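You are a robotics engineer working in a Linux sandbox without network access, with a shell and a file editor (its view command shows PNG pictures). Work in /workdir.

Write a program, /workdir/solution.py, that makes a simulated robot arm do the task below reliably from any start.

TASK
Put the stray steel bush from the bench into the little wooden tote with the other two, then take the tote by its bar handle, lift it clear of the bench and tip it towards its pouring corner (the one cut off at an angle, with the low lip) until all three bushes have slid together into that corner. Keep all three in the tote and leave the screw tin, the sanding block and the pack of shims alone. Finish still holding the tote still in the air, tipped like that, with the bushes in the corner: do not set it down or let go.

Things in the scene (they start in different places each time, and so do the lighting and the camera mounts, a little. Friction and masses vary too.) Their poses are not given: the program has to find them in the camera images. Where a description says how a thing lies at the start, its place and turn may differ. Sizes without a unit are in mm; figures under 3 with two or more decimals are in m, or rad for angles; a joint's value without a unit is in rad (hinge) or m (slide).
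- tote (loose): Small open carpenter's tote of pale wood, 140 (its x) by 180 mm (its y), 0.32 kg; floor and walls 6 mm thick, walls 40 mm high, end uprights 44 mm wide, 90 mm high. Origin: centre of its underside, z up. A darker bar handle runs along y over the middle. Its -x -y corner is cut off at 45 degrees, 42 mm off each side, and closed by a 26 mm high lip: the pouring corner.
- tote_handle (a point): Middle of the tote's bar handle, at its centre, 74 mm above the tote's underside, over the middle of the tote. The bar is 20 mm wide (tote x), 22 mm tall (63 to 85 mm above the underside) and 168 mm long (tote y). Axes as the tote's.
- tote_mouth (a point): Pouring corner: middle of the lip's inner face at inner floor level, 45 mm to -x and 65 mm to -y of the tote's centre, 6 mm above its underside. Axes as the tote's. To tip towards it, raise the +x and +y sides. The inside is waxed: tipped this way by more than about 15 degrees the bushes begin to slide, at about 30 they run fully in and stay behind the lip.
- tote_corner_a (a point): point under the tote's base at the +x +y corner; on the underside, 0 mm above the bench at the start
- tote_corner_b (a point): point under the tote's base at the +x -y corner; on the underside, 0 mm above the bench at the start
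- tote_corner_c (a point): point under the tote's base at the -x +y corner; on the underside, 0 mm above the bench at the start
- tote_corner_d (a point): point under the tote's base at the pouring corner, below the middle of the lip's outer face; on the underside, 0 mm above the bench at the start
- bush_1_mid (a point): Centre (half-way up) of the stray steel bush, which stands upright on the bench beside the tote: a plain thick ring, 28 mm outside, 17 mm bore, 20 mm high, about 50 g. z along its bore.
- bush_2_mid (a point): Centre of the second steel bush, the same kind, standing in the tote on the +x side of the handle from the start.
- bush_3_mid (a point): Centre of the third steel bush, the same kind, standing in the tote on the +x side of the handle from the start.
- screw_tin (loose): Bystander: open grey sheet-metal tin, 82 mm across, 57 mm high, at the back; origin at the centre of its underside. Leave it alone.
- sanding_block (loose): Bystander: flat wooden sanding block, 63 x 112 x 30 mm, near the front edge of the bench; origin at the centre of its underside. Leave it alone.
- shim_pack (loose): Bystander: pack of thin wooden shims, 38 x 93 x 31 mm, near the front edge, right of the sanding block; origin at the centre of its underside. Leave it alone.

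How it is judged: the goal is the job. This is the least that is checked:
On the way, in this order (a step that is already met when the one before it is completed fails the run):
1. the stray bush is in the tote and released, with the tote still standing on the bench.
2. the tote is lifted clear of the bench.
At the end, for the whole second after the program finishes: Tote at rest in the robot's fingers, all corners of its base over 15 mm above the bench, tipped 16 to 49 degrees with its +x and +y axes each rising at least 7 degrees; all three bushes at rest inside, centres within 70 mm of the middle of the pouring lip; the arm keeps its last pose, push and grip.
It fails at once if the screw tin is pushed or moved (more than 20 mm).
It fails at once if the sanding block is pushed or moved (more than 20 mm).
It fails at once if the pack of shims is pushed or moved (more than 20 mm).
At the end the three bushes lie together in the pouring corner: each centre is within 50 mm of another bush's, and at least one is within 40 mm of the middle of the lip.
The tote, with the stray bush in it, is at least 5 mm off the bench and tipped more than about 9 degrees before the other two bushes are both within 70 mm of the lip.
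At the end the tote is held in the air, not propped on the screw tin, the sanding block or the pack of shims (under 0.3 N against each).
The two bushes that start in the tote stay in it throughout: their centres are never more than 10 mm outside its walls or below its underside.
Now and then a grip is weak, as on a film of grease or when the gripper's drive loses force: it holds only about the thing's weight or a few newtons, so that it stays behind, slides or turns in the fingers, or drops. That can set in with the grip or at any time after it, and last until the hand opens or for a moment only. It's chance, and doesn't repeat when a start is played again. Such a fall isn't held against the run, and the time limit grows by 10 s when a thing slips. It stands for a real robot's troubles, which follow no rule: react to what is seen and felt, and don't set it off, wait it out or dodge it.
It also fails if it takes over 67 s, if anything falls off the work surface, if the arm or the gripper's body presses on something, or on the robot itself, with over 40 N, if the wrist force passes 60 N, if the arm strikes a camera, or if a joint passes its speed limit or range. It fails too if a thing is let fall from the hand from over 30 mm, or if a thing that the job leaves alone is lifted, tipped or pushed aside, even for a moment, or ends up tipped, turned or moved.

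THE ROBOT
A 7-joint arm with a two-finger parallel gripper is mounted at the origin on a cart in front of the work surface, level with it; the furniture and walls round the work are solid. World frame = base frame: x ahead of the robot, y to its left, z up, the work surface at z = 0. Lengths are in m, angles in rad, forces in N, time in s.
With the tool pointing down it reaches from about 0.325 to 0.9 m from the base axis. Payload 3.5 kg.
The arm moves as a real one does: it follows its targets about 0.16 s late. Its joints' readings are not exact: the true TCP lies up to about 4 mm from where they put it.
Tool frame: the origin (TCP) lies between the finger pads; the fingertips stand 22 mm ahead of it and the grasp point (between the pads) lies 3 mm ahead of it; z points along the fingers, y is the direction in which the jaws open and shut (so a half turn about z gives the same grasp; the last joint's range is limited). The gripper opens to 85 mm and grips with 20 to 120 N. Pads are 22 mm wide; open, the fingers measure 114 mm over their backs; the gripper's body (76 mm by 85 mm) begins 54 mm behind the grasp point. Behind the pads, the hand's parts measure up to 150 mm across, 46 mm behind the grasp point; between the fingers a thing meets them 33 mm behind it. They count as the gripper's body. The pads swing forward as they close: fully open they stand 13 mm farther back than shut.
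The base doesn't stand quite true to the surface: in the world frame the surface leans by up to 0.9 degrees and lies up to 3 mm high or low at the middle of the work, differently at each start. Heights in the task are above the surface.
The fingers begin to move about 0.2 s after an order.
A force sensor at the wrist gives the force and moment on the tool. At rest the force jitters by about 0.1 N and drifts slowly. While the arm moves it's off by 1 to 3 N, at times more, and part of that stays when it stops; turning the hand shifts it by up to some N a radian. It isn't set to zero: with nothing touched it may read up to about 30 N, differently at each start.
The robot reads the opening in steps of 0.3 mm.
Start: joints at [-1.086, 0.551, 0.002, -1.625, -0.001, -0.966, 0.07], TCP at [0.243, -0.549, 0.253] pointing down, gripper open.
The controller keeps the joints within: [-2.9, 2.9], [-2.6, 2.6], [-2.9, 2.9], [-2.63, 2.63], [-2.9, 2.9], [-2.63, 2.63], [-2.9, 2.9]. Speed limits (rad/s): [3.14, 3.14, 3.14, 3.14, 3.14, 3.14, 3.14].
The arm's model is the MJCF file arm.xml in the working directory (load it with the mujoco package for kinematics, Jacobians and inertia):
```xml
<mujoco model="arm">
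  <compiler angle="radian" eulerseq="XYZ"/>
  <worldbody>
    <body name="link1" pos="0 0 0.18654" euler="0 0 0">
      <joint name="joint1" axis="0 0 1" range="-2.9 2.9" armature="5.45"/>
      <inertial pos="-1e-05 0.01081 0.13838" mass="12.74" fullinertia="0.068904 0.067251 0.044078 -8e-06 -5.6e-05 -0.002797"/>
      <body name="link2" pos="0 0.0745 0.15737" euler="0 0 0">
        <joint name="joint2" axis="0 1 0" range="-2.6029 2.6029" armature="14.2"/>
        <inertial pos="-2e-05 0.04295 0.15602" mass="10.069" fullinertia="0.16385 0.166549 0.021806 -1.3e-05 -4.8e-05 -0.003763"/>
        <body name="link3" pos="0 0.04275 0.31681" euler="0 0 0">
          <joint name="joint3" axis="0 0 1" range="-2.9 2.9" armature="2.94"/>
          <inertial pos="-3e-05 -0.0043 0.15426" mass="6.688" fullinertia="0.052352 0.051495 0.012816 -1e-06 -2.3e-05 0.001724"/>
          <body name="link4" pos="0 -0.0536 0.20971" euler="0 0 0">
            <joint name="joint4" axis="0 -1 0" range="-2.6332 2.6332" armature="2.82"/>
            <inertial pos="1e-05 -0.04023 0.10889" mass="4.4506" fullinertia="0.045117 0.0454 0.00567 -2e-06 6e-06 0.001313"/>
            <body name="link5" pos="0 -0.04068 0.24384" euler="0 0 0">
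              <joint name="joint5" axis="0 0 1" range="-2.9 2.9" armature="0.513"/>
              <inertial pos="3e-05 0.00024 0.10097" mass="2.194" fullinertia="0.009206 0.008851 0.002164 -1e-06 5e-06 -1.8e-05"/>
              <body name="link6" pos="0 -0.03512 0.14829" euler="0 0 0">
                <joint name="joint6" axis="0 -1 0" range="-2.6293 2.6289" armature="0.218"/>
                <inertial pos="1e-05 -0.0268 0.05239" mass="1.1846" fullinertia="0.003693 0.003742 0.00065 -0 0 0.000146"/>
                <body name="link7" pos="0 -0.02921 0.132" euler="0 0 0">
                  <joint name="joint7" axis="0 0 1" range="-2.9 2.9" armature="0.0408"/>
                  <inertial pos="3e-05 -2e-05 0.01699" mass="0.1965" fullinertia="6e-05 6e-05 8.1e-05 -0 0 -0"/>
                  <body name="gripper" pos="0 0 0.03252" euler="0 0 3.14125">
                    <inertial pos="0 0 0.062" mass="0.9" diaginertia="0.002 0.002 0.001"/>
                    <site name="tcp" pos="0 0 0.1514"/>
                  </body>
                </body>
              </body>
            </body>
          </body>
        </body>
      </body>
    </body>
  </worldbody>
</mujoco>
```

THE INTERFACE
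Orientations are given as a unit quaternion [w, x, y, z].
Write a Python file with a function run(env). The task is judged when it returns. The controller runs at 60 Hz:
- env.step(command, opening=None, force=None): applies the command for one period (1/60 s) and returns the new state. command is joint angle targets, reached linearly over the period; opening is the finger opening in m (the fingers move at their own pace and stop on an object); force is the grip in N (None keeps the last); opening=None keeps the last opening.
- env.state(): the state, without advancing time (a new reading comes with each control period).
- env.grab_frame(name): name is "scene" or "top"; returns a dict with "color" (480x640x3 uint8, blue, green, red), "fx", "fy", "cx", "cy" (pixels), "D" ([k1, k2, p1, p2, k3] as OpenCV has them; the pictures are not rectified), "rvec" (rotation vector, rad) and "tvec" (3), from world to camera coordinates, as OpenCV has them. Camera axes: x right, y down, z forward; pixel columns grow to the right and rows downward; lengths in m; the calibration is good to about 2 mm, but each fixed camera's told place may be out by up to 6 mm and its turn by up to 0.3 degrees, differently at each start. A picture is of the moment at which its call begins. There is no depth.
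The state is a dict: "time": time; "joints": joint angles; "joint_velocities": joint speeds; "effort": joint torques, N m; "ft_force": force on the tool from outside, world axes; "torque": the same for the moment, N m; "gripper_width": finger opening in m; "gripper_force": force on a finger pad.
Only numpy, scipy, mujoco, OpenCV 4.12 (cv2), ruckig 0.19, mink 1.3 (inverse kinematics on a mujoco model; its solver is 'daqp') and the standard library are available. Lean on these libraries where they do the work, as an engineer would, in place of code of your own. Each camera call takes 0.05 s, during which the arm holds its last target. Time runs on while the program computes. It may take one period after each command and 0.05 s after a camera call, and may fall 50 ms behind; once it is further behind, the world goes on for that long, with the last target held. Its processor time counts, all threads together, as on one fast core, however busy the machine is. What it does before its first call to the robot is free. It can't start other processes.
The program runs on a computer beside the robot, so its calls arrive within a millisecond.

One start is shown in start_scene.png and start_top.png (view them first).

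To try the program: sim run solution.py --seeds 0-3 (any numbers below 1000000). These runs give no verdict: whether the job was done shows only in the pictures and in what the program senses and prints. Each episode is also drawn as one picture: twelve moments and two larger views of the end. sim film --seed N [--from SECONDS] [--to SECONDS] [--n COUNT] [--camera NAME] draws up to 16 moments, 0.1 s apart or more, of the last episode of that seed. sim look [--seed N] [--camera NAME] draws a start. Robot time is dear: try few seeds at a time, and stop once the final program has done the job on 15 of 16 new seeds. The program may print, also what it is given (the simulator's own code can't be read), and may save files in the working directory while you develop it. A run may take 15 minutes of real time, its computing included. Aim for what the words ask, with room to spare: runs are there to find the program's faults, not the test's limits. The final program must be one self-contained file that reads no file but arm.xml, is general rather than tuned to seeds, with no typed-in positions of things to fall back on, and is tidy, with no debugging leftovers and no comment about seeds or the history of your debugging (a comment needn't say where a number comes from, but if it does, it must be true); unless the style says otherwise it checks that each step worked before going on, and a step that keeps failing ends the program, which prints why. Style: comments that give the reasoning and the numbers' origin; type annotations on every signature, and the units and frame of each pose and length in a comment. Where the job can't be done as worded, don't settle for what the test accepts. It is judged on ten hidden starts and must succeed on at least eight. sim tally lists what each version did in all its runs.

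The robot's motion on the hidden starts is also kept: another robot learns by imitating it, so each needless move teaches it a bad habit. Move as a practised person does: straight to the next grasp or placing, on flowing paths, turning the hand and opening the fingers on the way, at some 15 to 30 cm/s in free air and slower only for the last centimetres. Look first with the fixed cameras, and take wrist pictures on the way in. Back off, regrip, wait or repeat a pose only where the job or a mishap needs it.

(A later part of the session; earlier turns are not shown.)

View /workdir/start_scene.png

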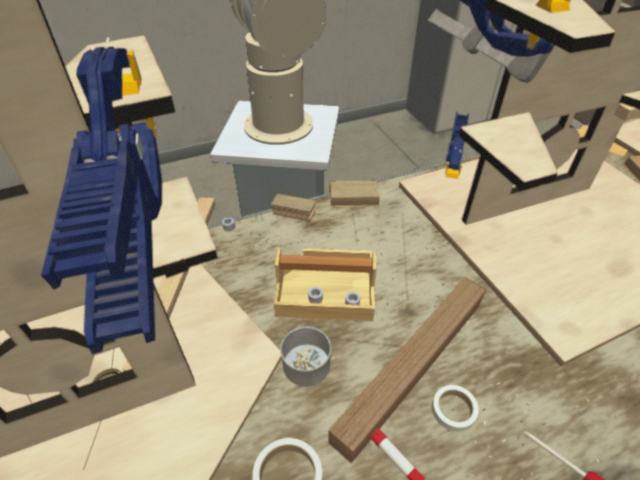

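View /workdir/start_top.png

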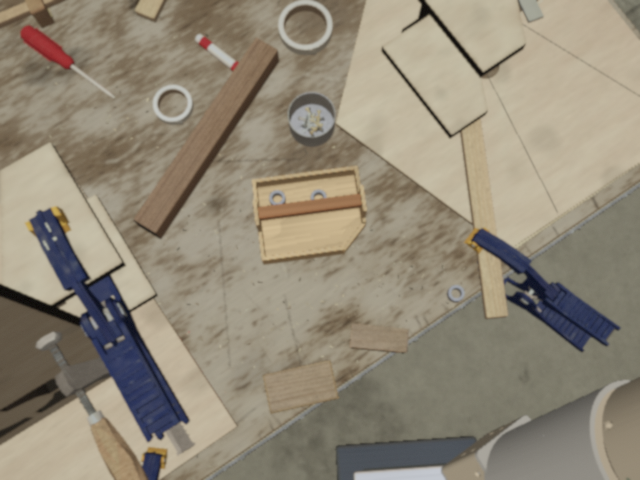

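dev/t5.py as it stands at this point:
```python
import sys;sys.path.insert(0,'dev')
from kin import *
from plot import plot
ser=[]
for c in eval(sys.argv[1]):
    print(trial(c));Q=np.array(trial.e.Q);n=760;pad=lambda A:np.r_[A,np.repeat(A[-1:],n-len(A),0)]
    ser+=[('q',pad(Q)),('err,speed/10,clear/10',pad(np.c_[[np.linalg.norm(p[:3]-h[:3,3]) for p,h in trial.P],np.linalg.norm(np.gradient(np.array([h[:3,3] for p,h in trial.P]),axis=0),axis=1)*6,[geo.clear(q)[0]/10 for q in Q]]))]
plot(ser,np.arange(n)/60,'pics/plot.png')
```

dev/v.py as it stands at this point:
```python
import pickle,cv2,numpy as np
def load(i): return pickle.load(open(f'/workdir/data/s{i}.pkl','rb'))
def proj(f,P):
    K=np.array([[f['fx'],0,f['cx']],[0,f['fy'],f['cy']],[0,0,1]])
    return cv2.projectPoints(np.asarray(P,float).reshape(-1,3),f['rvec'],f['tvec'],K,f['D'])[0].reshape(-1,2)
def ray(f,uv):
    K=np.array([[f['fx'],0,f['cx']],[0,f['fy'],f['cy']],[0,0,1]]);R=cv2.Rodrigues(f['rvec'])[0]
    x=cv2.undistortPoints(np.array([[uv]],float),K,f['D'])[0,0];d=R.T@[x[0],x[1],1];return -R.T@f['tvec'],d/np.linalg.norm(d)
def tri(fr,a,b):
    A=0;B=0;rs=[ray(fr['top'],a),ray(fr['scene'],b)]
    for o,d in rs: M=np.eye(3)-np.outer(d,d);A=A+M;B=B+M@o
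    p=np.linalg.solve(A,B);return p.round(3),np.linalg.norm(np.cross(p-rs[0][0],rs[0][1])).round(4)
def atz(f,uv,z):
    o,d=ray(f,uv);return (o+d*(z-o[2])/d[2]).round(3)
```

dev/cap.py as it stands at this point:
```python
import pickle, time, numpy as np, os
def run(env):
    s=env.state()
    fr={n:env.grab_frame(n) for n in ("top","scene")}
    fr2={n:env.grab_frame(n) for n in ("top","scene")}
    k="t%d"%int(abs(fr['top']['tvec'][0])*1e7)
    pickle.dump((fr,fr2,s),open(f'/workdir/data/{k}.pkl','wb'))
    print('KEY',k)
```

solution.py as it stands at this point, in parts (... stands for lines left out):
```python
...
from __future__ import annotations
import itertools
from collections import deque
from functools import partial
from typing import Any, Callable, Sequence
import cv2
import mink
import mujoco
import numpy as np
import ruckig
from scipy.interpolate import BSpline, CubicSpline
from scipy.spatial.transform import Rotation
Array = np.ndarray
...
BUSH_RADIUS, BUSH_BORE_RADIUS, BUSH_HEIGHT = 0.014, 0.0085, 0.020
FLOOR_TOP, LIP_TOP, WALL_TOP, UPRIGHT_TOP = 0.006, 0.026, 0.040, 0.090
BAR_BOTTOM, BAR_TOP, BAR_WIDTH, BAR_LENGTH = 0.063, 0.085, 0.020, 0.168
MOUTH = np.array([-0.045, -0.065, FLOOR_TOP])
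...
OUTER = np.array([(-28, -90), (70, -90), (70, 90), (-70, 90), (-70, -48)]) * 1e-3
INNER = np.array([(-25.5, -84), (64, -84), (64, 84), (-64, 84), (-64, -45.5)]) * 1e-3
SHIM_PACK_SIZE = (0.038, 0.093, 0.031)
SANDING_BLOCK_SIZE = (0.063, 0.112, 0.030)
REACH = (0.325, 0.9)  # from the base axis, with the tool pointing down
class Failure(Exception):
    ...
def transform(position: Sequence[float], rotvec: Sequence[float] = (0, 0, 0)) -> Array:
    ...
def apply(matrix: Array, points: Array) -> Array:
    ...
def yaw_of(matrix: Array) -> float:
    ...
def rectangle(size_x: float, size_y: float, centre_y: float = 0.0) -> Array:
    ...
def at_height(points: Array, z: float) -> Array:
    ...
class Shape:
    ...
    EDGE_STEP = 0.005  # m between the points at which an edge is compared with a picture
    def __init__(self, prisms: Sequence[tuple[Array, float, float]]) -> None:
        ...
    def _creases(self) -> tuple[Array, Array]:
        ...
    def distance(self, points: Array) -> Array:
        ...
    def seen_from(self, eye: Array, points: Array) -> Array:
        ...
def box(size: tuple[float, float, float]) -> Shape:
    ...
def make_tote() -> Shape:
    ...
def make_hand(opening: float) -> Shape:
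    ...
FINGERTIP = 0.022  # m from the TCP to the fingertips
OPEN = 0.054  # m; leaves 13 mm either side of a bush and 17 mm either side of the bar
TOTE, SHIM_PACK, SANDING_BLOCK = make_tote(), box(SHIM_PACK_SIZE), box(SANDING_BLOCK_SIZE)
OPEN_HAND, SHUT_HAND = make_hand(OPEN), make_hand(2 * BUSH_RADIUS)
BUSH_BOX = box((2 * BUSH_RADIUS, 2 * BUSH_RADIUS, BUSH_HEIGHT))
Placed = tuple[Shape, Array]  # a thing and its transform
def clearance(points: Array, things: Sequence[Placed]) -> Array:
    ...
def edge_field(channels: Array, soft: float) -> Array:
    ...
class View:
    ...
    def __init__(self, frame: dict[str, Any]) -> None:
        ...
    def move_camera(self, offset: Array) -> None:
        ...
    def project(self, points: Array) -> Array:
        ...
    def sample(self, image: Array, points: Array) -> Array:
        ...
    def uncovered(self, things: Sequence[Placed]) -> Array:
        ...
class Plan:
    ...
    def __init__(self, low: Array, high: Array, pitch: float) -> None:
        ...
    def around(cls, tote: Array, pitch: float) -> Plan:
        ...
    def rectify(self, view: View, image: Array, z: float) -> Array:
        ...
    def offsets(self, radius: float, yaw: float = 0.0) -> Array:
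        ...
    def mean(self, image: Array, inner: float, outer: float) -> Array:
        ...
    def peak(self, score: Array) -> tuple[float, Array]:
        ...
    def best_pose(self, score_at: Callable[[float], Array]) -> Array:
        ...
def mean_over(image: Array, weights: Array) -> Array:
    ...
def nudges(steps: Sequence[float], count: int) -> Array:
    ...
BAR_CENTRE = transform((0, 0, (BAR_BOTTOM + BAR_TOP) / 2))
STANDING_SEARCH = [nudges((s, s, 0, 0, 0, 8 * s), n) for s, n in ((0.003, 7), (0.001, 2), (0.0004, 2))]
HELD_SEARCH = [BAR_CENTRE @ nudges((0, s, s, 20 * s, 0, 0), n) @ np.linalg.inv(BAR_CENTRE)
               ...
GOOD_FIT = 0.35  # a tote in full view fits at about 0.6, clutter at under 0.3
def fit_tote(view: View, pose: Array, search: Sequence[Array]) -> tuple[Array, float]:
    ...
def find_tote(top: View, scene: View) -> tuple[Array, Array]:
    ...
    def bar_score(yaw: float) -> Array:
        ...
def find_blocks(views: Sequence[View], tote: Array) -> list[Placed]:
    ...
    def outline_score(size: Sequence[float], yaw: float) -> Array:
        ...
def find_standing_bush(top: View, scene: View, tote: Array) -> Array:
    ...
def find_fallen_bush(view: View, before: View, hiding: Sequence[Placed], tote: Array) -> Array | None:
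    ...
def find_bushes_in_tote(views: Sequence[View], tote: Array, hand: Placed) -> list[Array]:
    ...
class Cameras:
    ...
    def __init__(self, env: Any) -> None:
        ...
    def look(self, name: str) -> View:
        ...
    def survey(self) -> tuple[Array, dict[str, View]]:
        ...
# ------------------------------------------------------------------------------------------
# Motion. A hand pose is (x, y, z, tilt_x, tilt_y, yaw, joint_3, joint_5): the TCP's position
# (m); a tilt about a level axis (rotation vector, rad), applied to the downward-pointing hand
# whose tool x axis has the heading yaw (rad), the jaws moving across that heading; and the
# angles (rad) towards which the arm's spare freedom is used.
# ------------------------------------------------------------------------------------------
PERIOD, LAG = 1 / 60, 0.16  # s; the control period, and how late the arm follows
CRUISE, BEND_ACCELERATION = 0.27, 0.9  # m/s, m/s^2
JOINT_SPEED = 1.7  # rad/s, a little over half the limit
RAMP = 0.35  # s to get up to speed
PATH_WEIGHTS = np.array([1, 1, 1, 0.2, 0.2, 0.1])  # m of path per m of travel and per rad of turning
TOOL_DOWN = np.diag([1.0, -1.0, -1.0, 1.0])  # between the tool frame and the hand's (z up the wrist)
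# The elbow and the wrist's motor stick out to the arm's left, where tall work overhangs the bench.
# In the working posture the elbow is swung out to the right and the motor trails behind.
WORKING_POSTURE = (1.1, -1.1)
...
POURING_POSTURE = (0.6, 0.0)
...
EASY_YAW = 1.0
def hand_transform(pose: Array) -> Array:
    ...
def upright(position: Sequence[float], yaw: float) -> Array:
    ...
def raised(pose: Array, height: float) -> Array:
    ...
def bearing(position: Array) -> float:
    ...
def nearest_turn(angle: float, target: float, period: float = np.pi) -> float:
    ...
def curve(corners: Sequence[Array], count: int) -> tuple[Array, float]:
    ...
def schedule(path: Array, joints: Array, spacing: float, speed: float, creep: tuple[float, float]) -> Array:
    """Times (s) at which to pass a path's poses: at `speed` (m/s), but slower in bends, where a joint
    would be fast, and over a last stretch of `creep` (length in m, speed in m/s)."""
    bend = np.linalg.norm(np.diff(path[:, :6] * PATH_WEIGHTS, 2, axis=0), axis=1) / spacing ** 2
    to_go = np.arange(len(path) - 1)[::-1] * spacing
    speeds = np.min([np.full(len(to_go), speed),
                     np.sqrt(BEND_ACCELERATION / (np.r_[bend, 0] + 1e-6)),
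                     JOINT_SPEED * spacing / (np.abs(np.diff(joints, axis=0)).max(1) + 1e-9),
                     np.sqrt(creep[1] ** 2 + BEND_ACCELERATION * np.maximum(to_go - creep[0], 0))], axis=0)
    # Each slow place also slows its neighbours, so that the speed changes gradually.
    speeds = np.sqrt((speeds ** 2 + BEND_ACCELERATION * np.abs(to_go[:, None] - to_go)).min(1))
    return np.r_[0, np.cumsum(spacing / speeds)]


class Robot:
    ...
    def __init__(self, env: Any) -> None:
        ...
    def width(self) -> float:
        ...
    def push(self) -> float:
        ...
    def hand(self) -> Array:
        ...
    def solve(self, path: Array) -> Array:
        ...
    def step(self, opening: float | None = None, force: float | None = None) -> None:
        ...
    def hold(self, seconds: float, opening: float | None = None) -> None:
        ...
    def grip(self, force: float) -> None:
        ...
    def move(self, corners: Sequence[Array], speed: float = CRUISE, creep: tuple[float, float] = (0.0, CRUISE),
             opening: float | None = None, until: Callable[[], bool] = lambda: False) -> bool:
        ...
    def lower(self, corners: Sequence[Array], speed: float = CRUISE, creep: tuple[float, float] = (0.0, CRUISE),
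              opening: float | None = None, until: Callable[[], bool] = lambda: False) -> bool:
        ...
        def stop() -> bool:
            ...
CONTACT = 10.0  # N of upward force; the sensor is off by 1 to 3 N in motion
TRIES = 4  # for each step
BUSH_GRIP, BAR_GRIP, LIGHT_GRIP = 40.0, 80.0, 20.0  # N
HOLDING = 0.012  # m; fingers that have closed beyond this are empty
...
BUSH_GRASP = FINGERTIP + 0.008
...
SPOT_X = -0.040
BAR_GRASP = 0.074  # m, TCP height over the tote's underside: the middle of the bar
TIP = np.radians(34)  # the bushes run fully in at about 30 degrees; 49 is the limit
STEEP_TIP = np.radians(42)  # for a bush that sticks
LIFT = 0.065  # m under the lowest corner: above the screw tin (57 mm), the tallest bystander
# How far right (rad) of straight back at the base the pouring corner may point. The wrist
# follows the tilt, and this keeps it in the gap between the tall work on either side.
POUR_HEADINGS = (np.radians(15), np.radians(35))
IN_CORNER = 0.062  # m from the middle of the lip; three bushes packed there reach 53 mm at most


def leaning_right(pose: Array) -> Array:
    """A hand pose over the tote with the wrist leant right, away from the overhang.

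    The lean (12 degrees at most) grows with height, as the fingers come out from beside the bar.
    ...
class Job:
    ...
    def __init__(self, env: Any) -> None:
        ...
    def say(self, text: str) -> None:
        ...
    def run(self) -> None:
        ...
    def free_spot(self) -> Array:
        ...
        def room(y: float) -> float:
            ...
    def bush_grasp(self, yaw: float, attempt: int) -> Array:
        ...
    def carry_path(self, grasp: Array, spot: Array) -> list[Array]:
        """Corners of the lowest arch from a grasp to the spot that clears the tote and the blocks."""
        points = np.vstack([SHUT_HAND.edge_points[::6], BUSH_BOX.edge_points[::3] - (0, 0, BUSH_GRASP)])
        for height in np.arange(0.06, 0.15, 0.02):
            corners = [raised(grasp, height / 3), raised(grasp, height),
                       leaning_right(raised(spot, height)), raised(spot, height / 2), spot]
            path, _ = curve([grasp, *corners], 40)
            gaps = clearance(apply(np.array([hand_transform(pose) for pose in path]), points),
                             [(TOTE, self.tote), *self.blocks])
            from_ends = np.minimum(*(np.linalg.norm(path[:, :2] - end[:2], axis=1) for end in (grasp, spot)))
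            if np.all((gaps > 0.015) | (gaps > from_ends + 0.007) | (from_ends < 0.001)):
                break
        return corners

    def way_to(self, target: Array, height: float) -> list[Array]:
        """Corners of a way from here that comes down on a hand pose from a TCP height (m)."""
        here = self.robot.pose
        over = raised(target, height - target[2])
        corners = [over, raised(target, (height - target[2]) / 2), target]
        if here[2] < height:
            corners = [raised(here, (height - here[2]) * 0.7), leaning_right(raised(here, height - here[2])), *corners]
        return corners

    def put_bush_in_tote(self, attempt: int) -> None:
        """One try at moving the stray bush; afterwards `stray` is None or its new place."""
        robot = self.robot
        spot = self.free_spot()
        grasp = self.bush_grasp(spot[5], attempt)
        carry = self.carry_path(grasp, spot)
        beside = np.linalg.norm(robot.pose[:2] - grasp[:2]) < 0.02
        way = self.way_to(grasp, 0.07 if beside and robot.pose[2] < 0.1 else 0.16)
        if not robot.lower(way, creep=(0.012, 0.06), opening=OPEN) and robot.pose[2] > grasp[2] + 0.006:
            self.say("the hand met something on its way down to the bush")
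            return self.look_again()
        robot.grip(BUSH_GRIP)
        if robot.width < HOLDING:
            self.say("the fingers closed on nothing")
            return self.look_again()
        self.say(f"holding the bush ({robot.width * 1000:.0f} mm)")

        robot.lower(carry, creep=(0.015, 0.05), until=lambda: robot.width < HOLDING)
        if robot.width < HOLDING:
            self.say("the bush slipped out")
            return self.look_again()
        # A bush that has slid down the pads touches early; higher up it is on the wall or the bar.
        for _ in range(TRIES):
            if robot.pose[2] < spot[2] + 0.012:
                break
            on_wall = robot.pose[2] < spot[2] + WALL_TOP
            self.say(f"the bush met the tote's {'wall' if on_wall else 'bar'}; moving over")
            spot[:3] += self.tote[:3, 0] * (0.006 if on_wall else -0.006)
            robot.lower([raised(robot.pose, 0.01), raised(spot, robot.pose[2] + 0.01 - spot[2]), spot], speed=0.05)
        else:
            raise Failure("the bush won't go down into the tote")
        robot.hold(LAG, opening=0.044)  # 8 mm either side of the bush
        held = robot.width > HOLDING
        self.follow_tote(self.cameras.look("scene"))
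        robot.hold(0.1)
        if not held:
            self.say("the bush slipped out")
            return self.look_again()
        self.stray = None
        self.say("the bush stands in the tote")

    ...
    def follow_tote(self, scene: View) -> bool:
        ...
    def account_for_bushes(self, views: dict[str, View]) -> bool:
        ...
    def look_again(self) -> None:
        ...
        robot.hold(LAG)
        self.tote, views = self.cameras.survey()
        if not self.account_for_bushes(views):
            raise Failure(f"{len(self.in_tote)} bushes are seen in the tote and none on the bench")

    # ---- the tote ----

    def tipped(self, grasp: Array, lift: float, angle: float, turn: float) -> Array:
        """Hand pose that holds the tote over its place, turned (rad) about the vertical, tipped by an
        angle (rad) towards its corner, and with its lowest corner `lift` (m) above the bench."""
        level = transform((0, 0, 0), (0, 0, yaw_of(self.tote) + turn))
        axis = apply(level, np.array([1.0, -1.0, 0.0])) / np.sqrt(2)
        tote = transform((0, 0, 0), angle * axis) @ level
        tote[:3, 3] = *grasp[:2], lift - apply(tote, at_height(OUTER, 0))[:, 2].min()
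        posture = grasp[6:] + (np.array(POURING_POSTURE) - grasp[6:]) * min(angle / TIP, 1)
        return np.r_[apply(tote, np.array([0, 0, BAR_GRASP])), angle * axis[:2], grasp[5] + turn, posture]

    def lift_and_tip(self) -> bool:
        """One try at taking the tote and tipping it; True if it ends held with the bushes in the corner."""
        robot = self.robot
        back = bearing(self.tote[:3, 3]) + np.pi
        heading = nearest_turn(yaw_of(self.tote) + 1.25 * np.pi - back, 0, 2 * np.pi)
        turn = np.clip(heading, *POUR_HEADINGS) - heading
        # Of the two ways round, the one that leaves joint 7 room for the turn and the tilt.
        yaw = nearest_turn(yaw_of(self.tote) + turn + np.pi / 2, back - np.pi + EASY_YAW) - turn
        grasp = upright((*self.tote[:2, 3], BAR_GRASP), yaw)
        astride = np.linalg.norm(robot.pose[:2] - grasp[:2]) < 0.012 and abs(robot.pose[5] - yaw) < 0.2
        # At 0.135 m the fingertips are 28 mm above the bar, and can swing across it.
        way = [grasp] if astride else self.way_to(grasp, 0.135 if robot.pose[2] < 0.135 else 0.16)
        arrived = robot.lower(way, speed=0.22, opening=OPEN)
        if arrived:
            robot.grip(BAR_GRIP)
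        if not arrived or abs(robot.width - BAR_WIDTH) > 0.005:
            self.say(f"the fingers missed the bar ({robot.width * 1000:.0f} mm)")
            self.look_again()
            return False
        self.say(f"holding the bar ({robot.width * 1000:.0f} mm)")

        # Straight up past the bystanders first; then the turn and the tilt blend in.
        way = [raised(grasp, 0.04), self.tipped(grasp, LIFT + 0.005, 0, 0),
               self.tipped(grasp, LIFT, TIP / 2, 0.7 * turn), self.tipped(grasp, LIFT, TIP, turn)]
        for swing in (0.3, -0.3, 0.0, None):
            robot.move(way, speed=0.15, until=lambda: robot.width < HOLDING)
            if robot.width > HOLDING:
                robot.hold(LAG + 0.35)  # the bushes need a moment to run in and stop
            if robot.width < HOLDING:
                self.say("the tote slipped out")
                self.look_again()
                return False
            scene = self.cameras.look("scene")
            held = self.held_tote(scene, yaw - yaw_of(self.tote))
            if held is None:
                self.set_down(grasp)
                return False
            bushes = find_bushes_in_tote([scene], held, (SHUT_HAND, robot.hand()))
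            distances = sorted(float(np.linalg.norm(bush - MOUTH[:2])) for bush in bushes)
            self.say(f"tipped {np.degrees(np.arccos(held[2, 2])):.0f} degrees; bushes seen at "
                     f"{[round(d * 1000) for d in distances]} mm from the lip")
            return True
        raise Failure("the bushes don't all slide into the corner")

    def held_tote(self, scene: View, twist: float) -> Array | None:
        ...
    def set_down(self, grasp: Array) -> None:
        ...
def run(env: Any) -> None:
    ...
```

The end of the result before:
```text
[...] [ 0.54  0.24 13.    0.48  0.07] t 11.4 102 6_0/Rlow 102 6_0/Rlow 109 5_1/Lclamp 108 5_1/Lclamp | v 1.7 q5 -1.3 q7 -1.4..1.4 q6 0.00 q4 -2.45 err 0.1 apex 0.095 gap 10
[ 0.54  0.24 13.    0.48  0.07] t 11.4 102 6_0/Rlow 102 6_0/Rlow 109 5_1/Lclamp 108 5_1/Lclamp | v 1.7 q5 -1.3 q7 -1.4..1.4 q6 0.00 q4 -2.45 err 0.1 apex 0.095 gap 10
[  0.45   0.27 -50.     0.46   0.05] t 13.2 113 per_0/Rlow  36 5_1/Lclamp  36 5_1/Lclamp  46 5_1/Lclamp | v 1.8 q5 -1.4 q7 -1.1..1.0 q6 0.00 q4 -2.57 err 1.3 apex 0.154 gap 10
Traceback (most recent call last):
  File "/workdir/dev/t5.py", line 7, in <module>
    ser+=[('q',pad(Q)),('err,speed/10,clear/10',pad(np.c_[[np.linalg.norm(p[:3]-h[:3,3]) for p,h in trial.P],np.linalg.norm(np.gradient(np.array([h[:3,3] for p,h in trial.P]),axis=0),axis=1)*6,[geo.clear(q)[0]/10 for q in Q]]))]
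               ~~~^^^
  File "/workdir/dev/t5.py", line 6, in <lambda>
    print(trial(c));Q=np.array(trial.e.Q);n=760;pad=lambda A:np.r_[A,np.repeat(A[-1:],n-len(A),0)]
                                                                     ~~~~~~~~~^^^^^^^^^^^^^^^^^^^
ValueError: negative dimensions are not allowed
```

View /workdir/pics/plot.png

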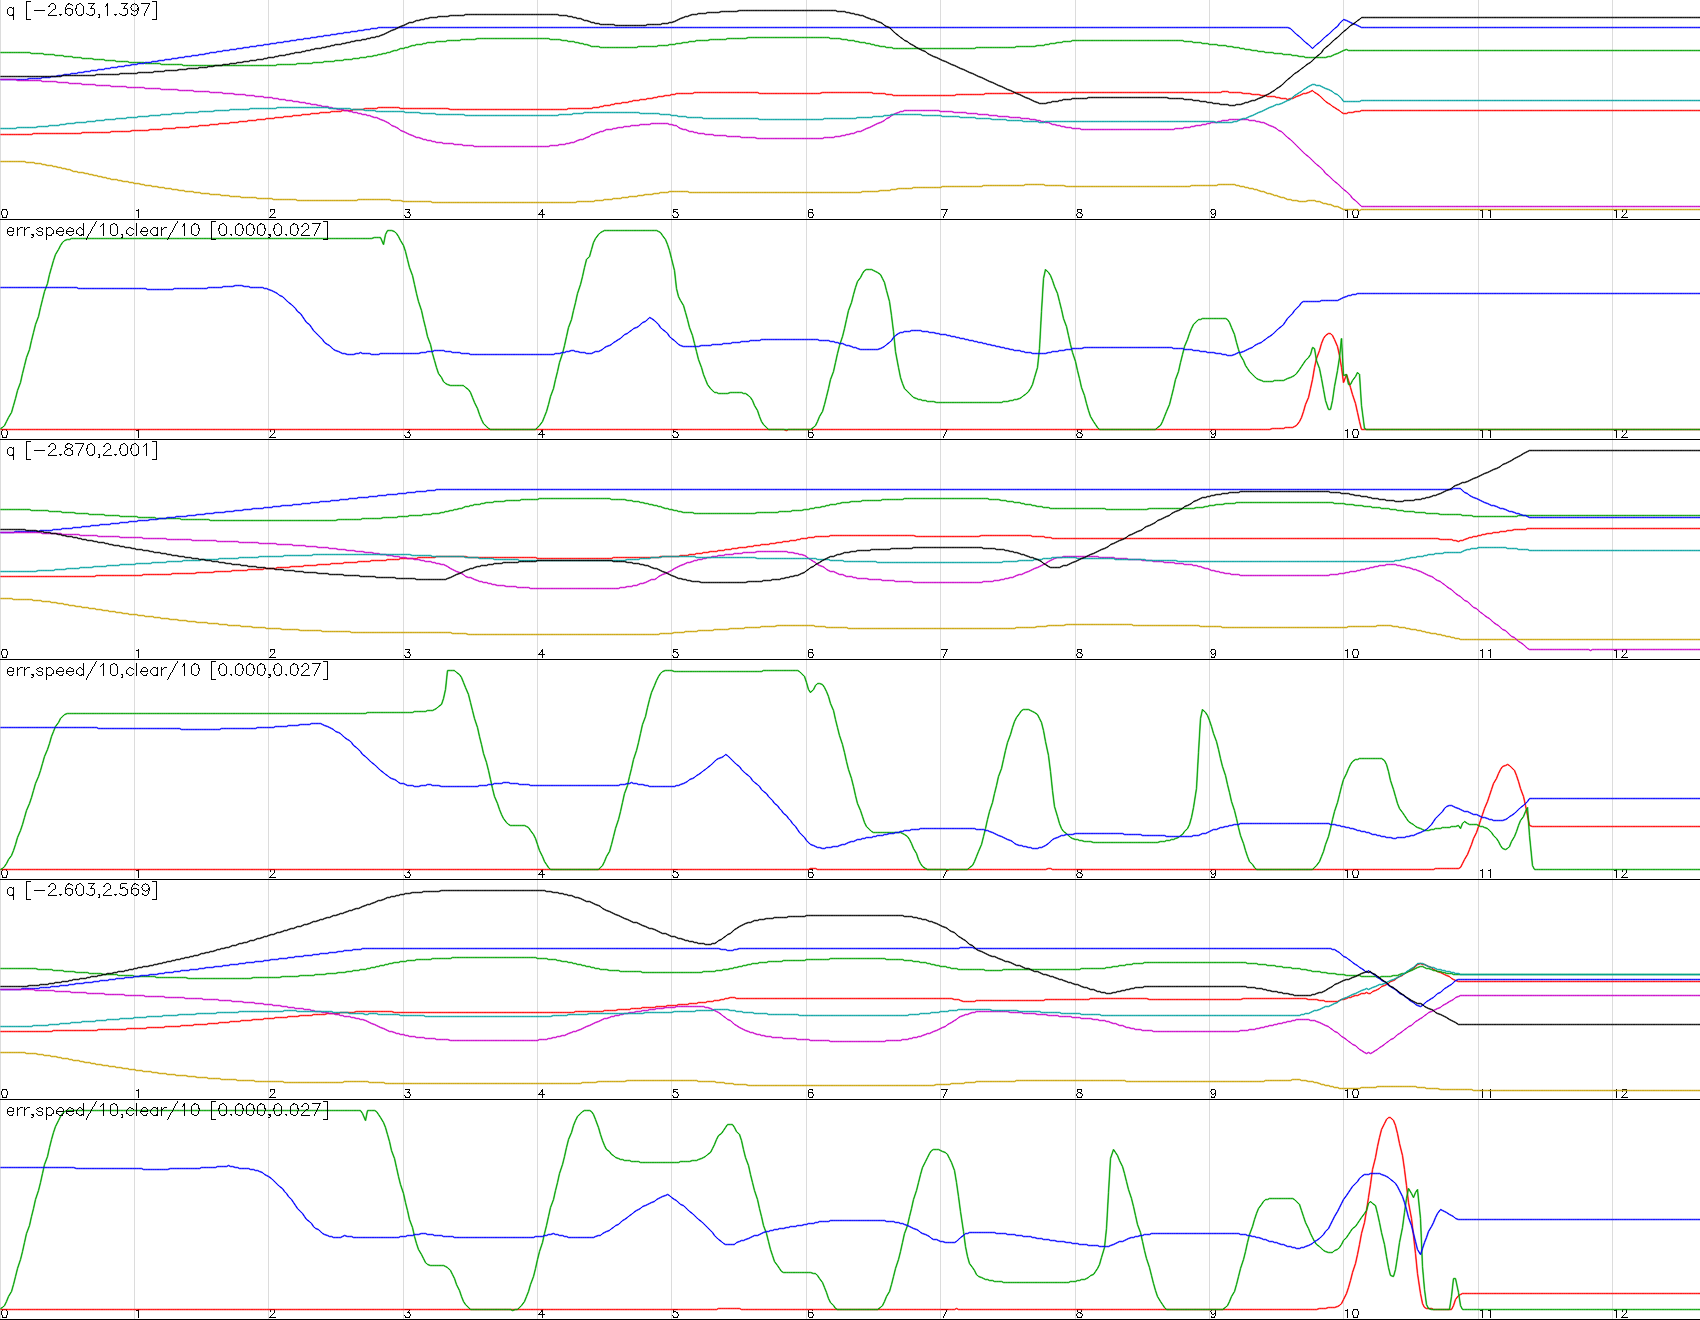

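```bash
cd /workdir; export OMP_NUM_THREADS=1 OPENBLAS_NUM_THREADS=1; sed -i 's/n=760/n=860/' dev/t5.py; python dev/t5.py "[(.54,.24,13,.478,.068),(.45,.27,-50,.46,.05),(.45,.2,45,.4,.03)]"
```

View /workdir/pics/plot.png

```text
[ 0.54  0.24 13.    0.48  0.07] t 11.4 102 6_0/Rlow 102 6_0/Rlow 109 5_1/Lclamp 108 5_1/Lclamp | v 1.7 q5 -1.3 q7 -1.4..1.4 q6 0.00 q4 -2.45 err 0.1 apex 0.095 gap 10
[  0.45   0.27 -50.     0.46   0.05] t 13.2 113 per_0/Rlow  36 5_1/Lclamp  36 5_1/Lclamp  46 5_1/Lclamp | v 1.8 q5 -1.4 q7 -1.1..1.0 q6 0.00 q4 -2.57 err 1.3 apex 0.154 gap 10
[4.5e-01 2.0e-01 4.5e+01 4.0e-01 3.0e-02] t 11.8 166 6_0/Rup 144 5_1/Lclamp 109 5_1/Lclamp   0 6_0/Rup | v 2.0 q5 -1.7 q7 -2.0..1.1 q6 0.00 q4 -2.60 err 0.2 apex 0.095 gap 11
```

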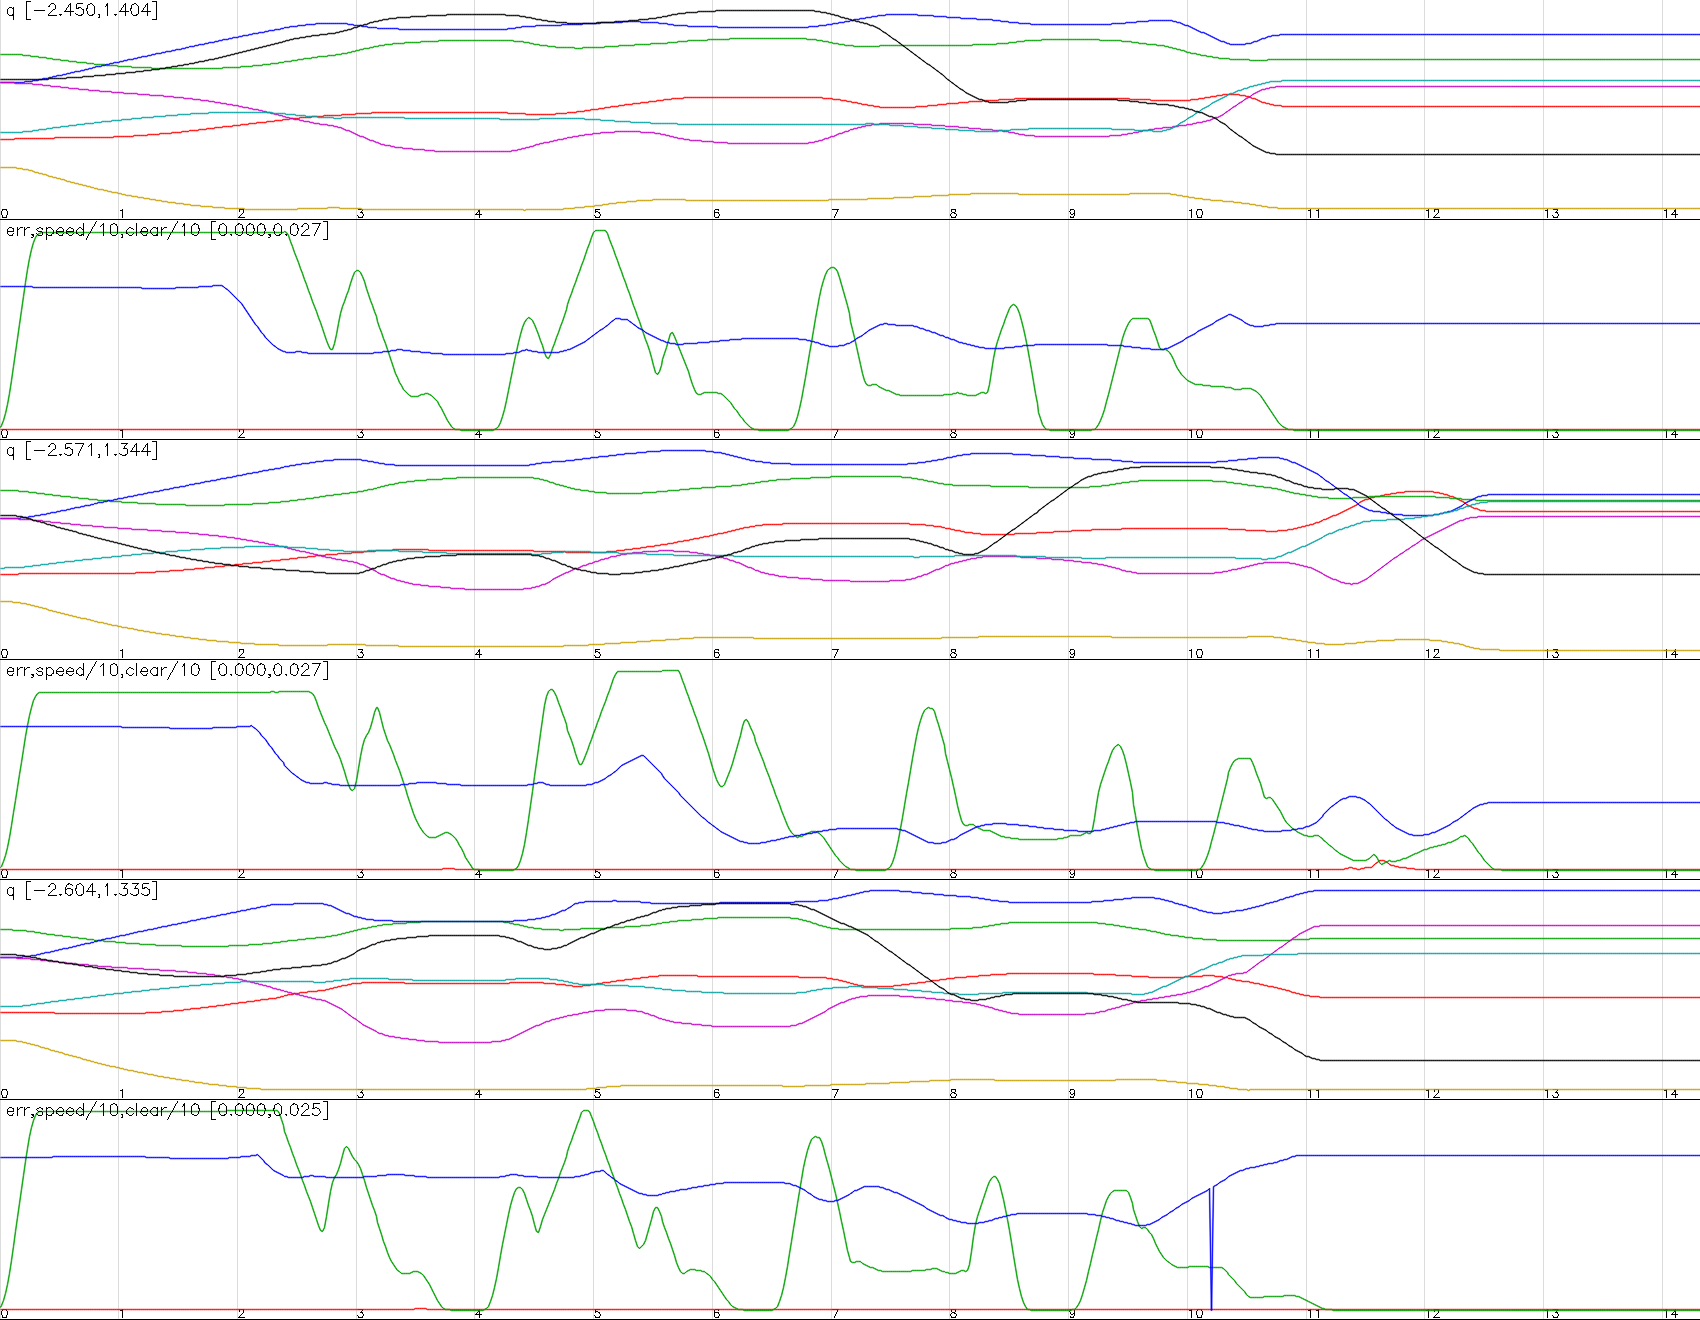

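```bash
cd /workdir; python - <<'E'
s=open('solution.py').read()
def rep(a,b):
    global s
    assert s.count(a)==1,a
    s=s.replace(a,b)
rep("CRUISE, BEND_ACCELERATION = 0.27, 0.9  # m/s, m/s^2","CRUISE = 0.27  # m/s\nSIDEWAYS_ACCELERATION, ACCELERATION = 1.8, 0.6  # m/s^2 across and along a path")
rep("np.sqrt(BEND_ACCELERATION / ","np.sqrt(SIDEWAYS_ACCELERATION / ")
rep("np.sqrt(creep[1] ** 2 + BEND_ACCELERATION * np.maximum(to_go - creep[0], 0))]","np.where(to_go < creep[0], creep[1], speed)]")
rep("BEND_ACCELERATION * np.abs","2 * ACCELERATION * np.abs")
rep("""        for height in np.arange(0.06, 0.15, 0.02):
            corners = [raised(grasp, height / 3), raised(grasp, height),
                       leaning_right(raised(spot, height)), raised(spot, height / 2), spot]
""","""        for steep, height in itertools.product((False, True), (0.08, 0.11, 0.14)):
            corners = [raised(grasp, height / 2)] * steep + [
                raised(grasp, height), leaning_right(raised(spot, height)), raised(spot, height / 5), spot]
""")
rep("raised(target, (height - target[2]) / 2), target]","raised(target, 0.005), target]")
rep("[raised(here, (height - here[2]) * 0.7), leaning","[raised(here, (height - here[2]) / 2), leaning")
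rep("robot.pose[2] < 0.1 else 0.16)","robot.pose[2] < 0.1 else 0.18)")
rep("""        way = [raised(grasp, 0.04), self.tipped(grasp, LIFT + 0.005, 0, 0),
               self.tipped(grasp, LIFT, TIP / 2, 0.7 * turn), self.tipped(grasp, LIFT, TIP, turn)]
""","""        pouring = self.tipped(grasp, TIP, turn)
        half_way = self.tipped(grasp, 0.4 * TIP, turn)
        half_way[5] -= 0.25 * turn
        way = [raised(grasp, 0.03), raised(grasp, LIFT + 0.015), half_way, pouring]
""")
rep("grasp: Array, lift: float, angle","grasp: Array, angle")
rep("""        angle (rad) towards its corner, and with its lowest corner `lift` (m) above the bench.\"\"\"""","""        angle (rad) towards its corner, and with its lowest corner LIFT above the bench.\"\"\"""")
rep("""        tote[:3, 3] = *grasp[:2], lift - apply(tote, at_height(OUTER, 0))[:, 2].min()
        posture = grasp[6:] + (np.array(POURING_POSTURE) - grasp[6:]) * min(angle / TIP, 1)
""","""        share = min(angle / TIP, 1)
        outwards = 1 + share * max(POUR_RADIUS / np.linalg.norm(grasp[:2]) - 1, 0)
        tote[:3, 3] = *grasp[:2] * outwards, LIFT - apply(tote, at_height(OUTER, 0))[:, 2].min()
        posture = grasp[6:] + (np.array(POURING_POSTURE) - grasp[6:]) * share
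""")
rep("IN_CORNER =","POUR_RADIUS = 0.55  # m from the base at least; nearer in, the tilt would fold the elbow to its stop\nIN_CORNER =")
open('solution.py','w').write(s)
E
cat > dev/wrap.txt <<'E'

import pickle
class Log:
    def __init__(s,env): s.env=env;s.rows=[];s.frames=[];s.marks=[]
    def state(s): return s.env.state()
    def step(s,q,opening=None,force=None):
        st=s.env.step(q,opening=opening,force=force);s.rows.append((np.array(q),st));return st
    def grab_frame(s,n):
        st=s.env.state();f=s.env.grab_frame(n);s.frames.append((n,st,f));return f
_run=run;_say=Job.say;_init=Job.__init__
def say(self,t):
    _say(self,t);e=self.robot.env;e.marks.append((t,self.robot.state['time'],self.robot.pose.copy(),len(e.frames),self.tote.copy(),dict(self.cameras.offsets)))
    if EXTRA and t.startswith(('holding','tipped')): e.grab_frame('scene');e.grab_frame('top')
def init(self,env):
    _init(self,env);print('tote',self.tote[:2,3].round(3),np.degrees(yaw_of(self.tote)).round(),'bush',self.stray.round(3),'in',np.round(self.in_tote,3).tolist(),'off',{k:(v[:2]*1e3).round(1) for k,v in self.cameras.offsets.items()})
Job.say=say;Job.__init__=init;EXTRA=True
def run(env):
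    env=Log(env)
    try: _run(env)
    finally:
        k="r%d"%int(abs(env.frames[0][2]['tvec'][0])*1e7)
        pickle.dump((env.rows,env.frames,env.marks),open(f'/workdir/data/{k}.pkl','wb'));print('KEY',k)
E
export OMP_NUM_THREADS=1 OPENBLAS_NUM_THREADS=1; python dev/kin.py; python dev/t5.py "[(.54,.24,13,.478,.068),(.45,.27,-50,.46,.05),(.45,.2,45,.4,.03)]"
cat > dev/t6.py <<'E'
import sys,time;sys.path.insert(0,'dev');sys.path.insert(0,'.')
from v import load
from solution import *
for i in range(16):
    fr,_,st=load(i)
    class Env:
        def state(s):return st
        def grab_frame(s,n):return fr[n]
    t=time.process_time();j=Job(Env());t=time.process_time()-t
    sp=j.free_spot();t1=time.process_time();g=j.bush_grasp(sp[5],1);c=j.carry_path(g,sp);t1=time.process_time()-t1
    print(i,j.tote[:2,3].round(3),np.degrees(yaw_of(j.tote)).round(),j.stray.round(3),(np.array(j.in_tote)*1e3).round().tolist(),[b[1][:2,3].round(2) for b in j.blocks],'turn %.0f'%np.degrees(g[5]-sp[5]),g[3:5].round(2),len(c),c[-3][2].round(2),'%.2f %.2f'%(t,t1))
E
python dev/t6.py
```

View /workdir/pics/plot.png

```text
[  0.53   0.31 -55.     0.47   0.1 ] t 11.8 119 6_0/Rup  27 5_1/Lclamp  26 5_1/Lclamp  47 5_1/Lclamp | v 1.7 q5 -1.3 q7 -1.1..0.9 q6 0.00 q4 -2.46 err 0.2 apex 0.174 gap 10
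[  0.45   0.27 -50.     0.46   0.05] t 11.9 113 per_0/Rlow  41 5_1/Lclamp  39 5_1/Lclamp  51 5_1/Lclamp | v 1.8 q5 -1.4 q7 -1.1..1.0 q6 0.00 q4 -2.50 err 0.2 apex 0.174 gap 10
[  0.53   0.31 -25.     0.44   0.  ] t 11.3 124 6_0/Rup  37 5_1/Lclamp  35 5_1/Lclamp  47 5_1/Lclamp | v 1.7 q5 -1.4 q7 -1.1..2.1 q6 0.00 q4 -2.57 err 0.2 apex 0.174 gap 10
[ 0.52  0.3  10.    0.51  0.09] t 10.9  82 per_0/Rlow  63 5_1/Lclamp  55 5_1/Lclamp  52 5_1/Lclamp | v 1.7 q5 -1.3 q7 -1.2..1.5 q6 0.00 q4 -2.40 err 0.2 apex 0.144 gap 10
[ 0.52  0.3  52.    0.56  0.04] t 10.8  18 per_0/Rlow  25 6_0/Rlow  55 5_1/Lclamp  52 5_1/Lclamp | v 1.7 q5 -1.2 q7 -1.4..0.8 q6 0.00 q4 -2.38 err 0.1 apex 0.114 gap 11
[ 0.58  0.16 50.    0.43  0.02] t 10.4 136 per_0/Rlow  59 6_0/Rup  48 6_0/Rup  79 per_0/Rlow | v 1.7 q5 -1.5 q7 -1.4..1.0 q6 0.00 q4 -2.60 err 0.3 apex 0.114 gap 11
[  0.58   0.16 -50.     0.42  -0.02] t 10.9 143 6_0/Rup  75 6_0/Rup  87 4_1/Rup  87 4_1/Rup | v 1.7 q5 -1.5 q7 -1.1..2.4 q6 0.00 q4 -2.60 err 0.1 apex 0.144 gap 10
[ 0.45  0.2  45.    0.55  0.02] t 10.8  18 per_0/Rlow  23 per_0/Rlow 111 5_1/Lclamp 105 5_1/Lclamp | v 1.7 q5 -1.4 q7 -1.3..1.1 q6 0.00 q4 -2.54 err 0.1 apex 0.144 gap 11
[  0.57   0.3  -50.     0.57   0.06] t 11.7  18 per_0/Rlow  30 per_0/Rlow  46 5_1/Lclamp  64 5_1/Lup | v 1.7 q5 -1.2 q7 -1.1..2.4 q6 0.00 q4 -2.26 err 0.1 apex 0.174 gap 10
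[ 0.57  0.3  30.    0.5  -0.01] t 10.7  64 6_0/Rup  61 per_0/Rlow  71 5_1/Lup  65 5_1/Lup | v 1.7 q5 -1.3 q7 -1.5..1.0 q6 0.07 q4 -2.40 err 0.1 apex 0.114 gap 11
[0.45 0.22 0.   0.48 0.06] t 11.1  98 per_0/Rlow  98 6_0/Rlow  95 5_1/Lclamp  89 5_1/Lclamp | v 1.7 q5 -1.3 q7 -1.1..2.6 q6 0.00 q4 -2.52 err 0.1 apex 0.174 gap 10
[ 0.54  0.24 13.    0.48  0.07] t 10.5 102 6_0/Rlow 102 6_0/Rlow 110 5_1/Lclamp 107 5_1/Lclamp | v 1.7 q5 -1.3 q7 -1.4..1.4 q6 0.00 q4 -2.45 err 0.2 apex 0.114 gap 10
[ 0.54  0.24 13.    0.48  0.07] t 10.5 102 6_0/Rlow 102 6_0/Rlow 110 5_1/Lclamp 107 5_1/Lclamp | v 1.7 q5 -1.3 q7 -1.4..1.4 q6 0.00 q4 -2.45 err 0.2 apex 0.114 gap 10
[  0.45   0.27 -50.     0.46   0.05] t 11.9 113 per_0/Rlow  41 5_1/Lclamp  39 5_1/Lclamp  51 5_1/Lclamp | v 1.8 q5 -1.4 q7 -1.1..1.0 q6 0.00 q4 -2.50 err 0.2 apex 0.174 gap 10
[4.5e-01 2.0e-01 4.5e+01 4.0e-01 3.0e-02] t 10.5 167 6_0/Rlow 150 5_1/Lclamp 111 5_1/Lclamp 105 5_1/Lclamp | v 1.8 q5 -1.7 q7 -1.3..1.1 q6 0.00 q4 -2.60 err 0.2 apex 0.114 gap 11
0 [0.529 0.272] -52.0 [0.466 0.102] [[38.0, -18.0], [42.0, 22.0]] [array([0.36, 0.11]), array([0.28, 0.23])] turn 45 [0. 0.] 4 0.18 0.58 0.02
1 [0.529 0.222] 45.0 [0.482 0.079] [[34.0, 54.0], [38.0, -54.0]] [array([0.39, 0.13]), array([0.3 , 0.23])] turn 0 [-0.  0.] 4 0.12 0.54 0.01
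2 [0.533 0.267] -39.0 [0.519 0.107] [[34.0, 50.0], [34.0, -26.0]] [array([0.36, 0.13]), array([0.3 , 0.24])] turn -30 [0. 0.] 4 0.18 0.58 0.02
3 [0.542 0.238] 13.0 [0.478 0.069] [[34.0, 46.0], [42.0, -50.0]] [array([0.39, 0.11]), array([0.32, 0.23])] turn 0 [-0.  0.] 4 0.12 0.56 0.01
4 [0.526 0.262] -34.0 [0.498 0.013] [[34.0, 54.0], [42.0, -34.0]] [array([0.35, 0.11]), array([0.29, 0.26])] turn 0 [0. 0.] 4 0.18 0.57 0.02
5 [0.533 0.296] -22.0 [0.443 0.032] [[38.0, 66.0], [30.0, -14.0]] [array([0.39, 0.1 ]), array([0.29, 0.23])] turn 0 [0. 0.] 4 0.15 0.57 0.01
6 [0.513 0.292] 10.0 [0.507 0.088] [[34.0, -42.0], [42.0, 58.0]] [array([0.38, 0.12]), array([0.32, 0.28])] turn 0 [-0.  0.] 4 0.15 0.58 0.01
7 [0.523 0.282] -36.0 [0.428 0.057] [[34.0, 42.0], [42.0, -38.0]] [array([0.35, 0.11]), array([0.29, 0.23])] turn 0 [0. 0.] 4 0.18 0.52 0.02
8 [0.506 0.267] 35.0 [0.476 0.018] [[30.0, 30.0], [30.0, -34.0]] [array([0.36, 0.1 ]), array([0.3 , 0.22])] turn 0 [-0.  0.] 4 0.12 0.54 0.01
9 [0.519 0.282] 27.0 [0.542 0.041] [[30.0, -38.0], [30.0, 58.0]] [array([0.39, 0.1 ]), array([0.32, 0.22])] turn 0 [-0.  0.] 4 0.12 0.54 0.01
10 [0.537 0.208] -33.0 [ 0.456 -0.014] [[38.0, 54.0], [34.0, -18.0]] [array([0.38, 0.14]), array([0.29, 0.25])] turn 0 [0. 0.] 4 0.18 0.58 0.02
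11 [0.455 0.252] -47.0 [0.441 0.066] [[46.0, -30.0], [42.0, 34.0]] [array([0.35, 0.11]), array([0.29, 0.23])] turn 0 [0. 0.] 4 0.18 0.54 0.02
12 [0.526 0.265] -39.0 [ 0.435 -0.011] [[30.0, 30.0], [46.0, -18.0]] [array([0.37, 0.14]), array([0.33, 0.26])] turn 0 [0. 0.] 4 0.18 0.54 0.02
13 [0.502 0.236] 9.0 [0.461 0.028] [[38.0, 26.0], [46.0, -30.0]] [array([0.37, 0.11]), array([0.3 , 0.24])] turn 0 [-0.  0.] 4 0.15 0.54 0.02
14 [0.518 0.274] 48.0 [0.547 0.037] [[38.0, 54.0], [38.0, -34.0]] [array([0.4 , 0.13]), array([0.31, 0.27])] turn 0 [-0.  0.] 4 0.12 0.55 0.01
15 [0.57  0.159] -21.0 [0.427 0.019] [[30.0, 50.0], [34.0, -34.0]] [array([0.45, 0.22]), array([0.34, 0.23])] turn 0 [0. 0.] 4 0.12 0.58 0.01
```

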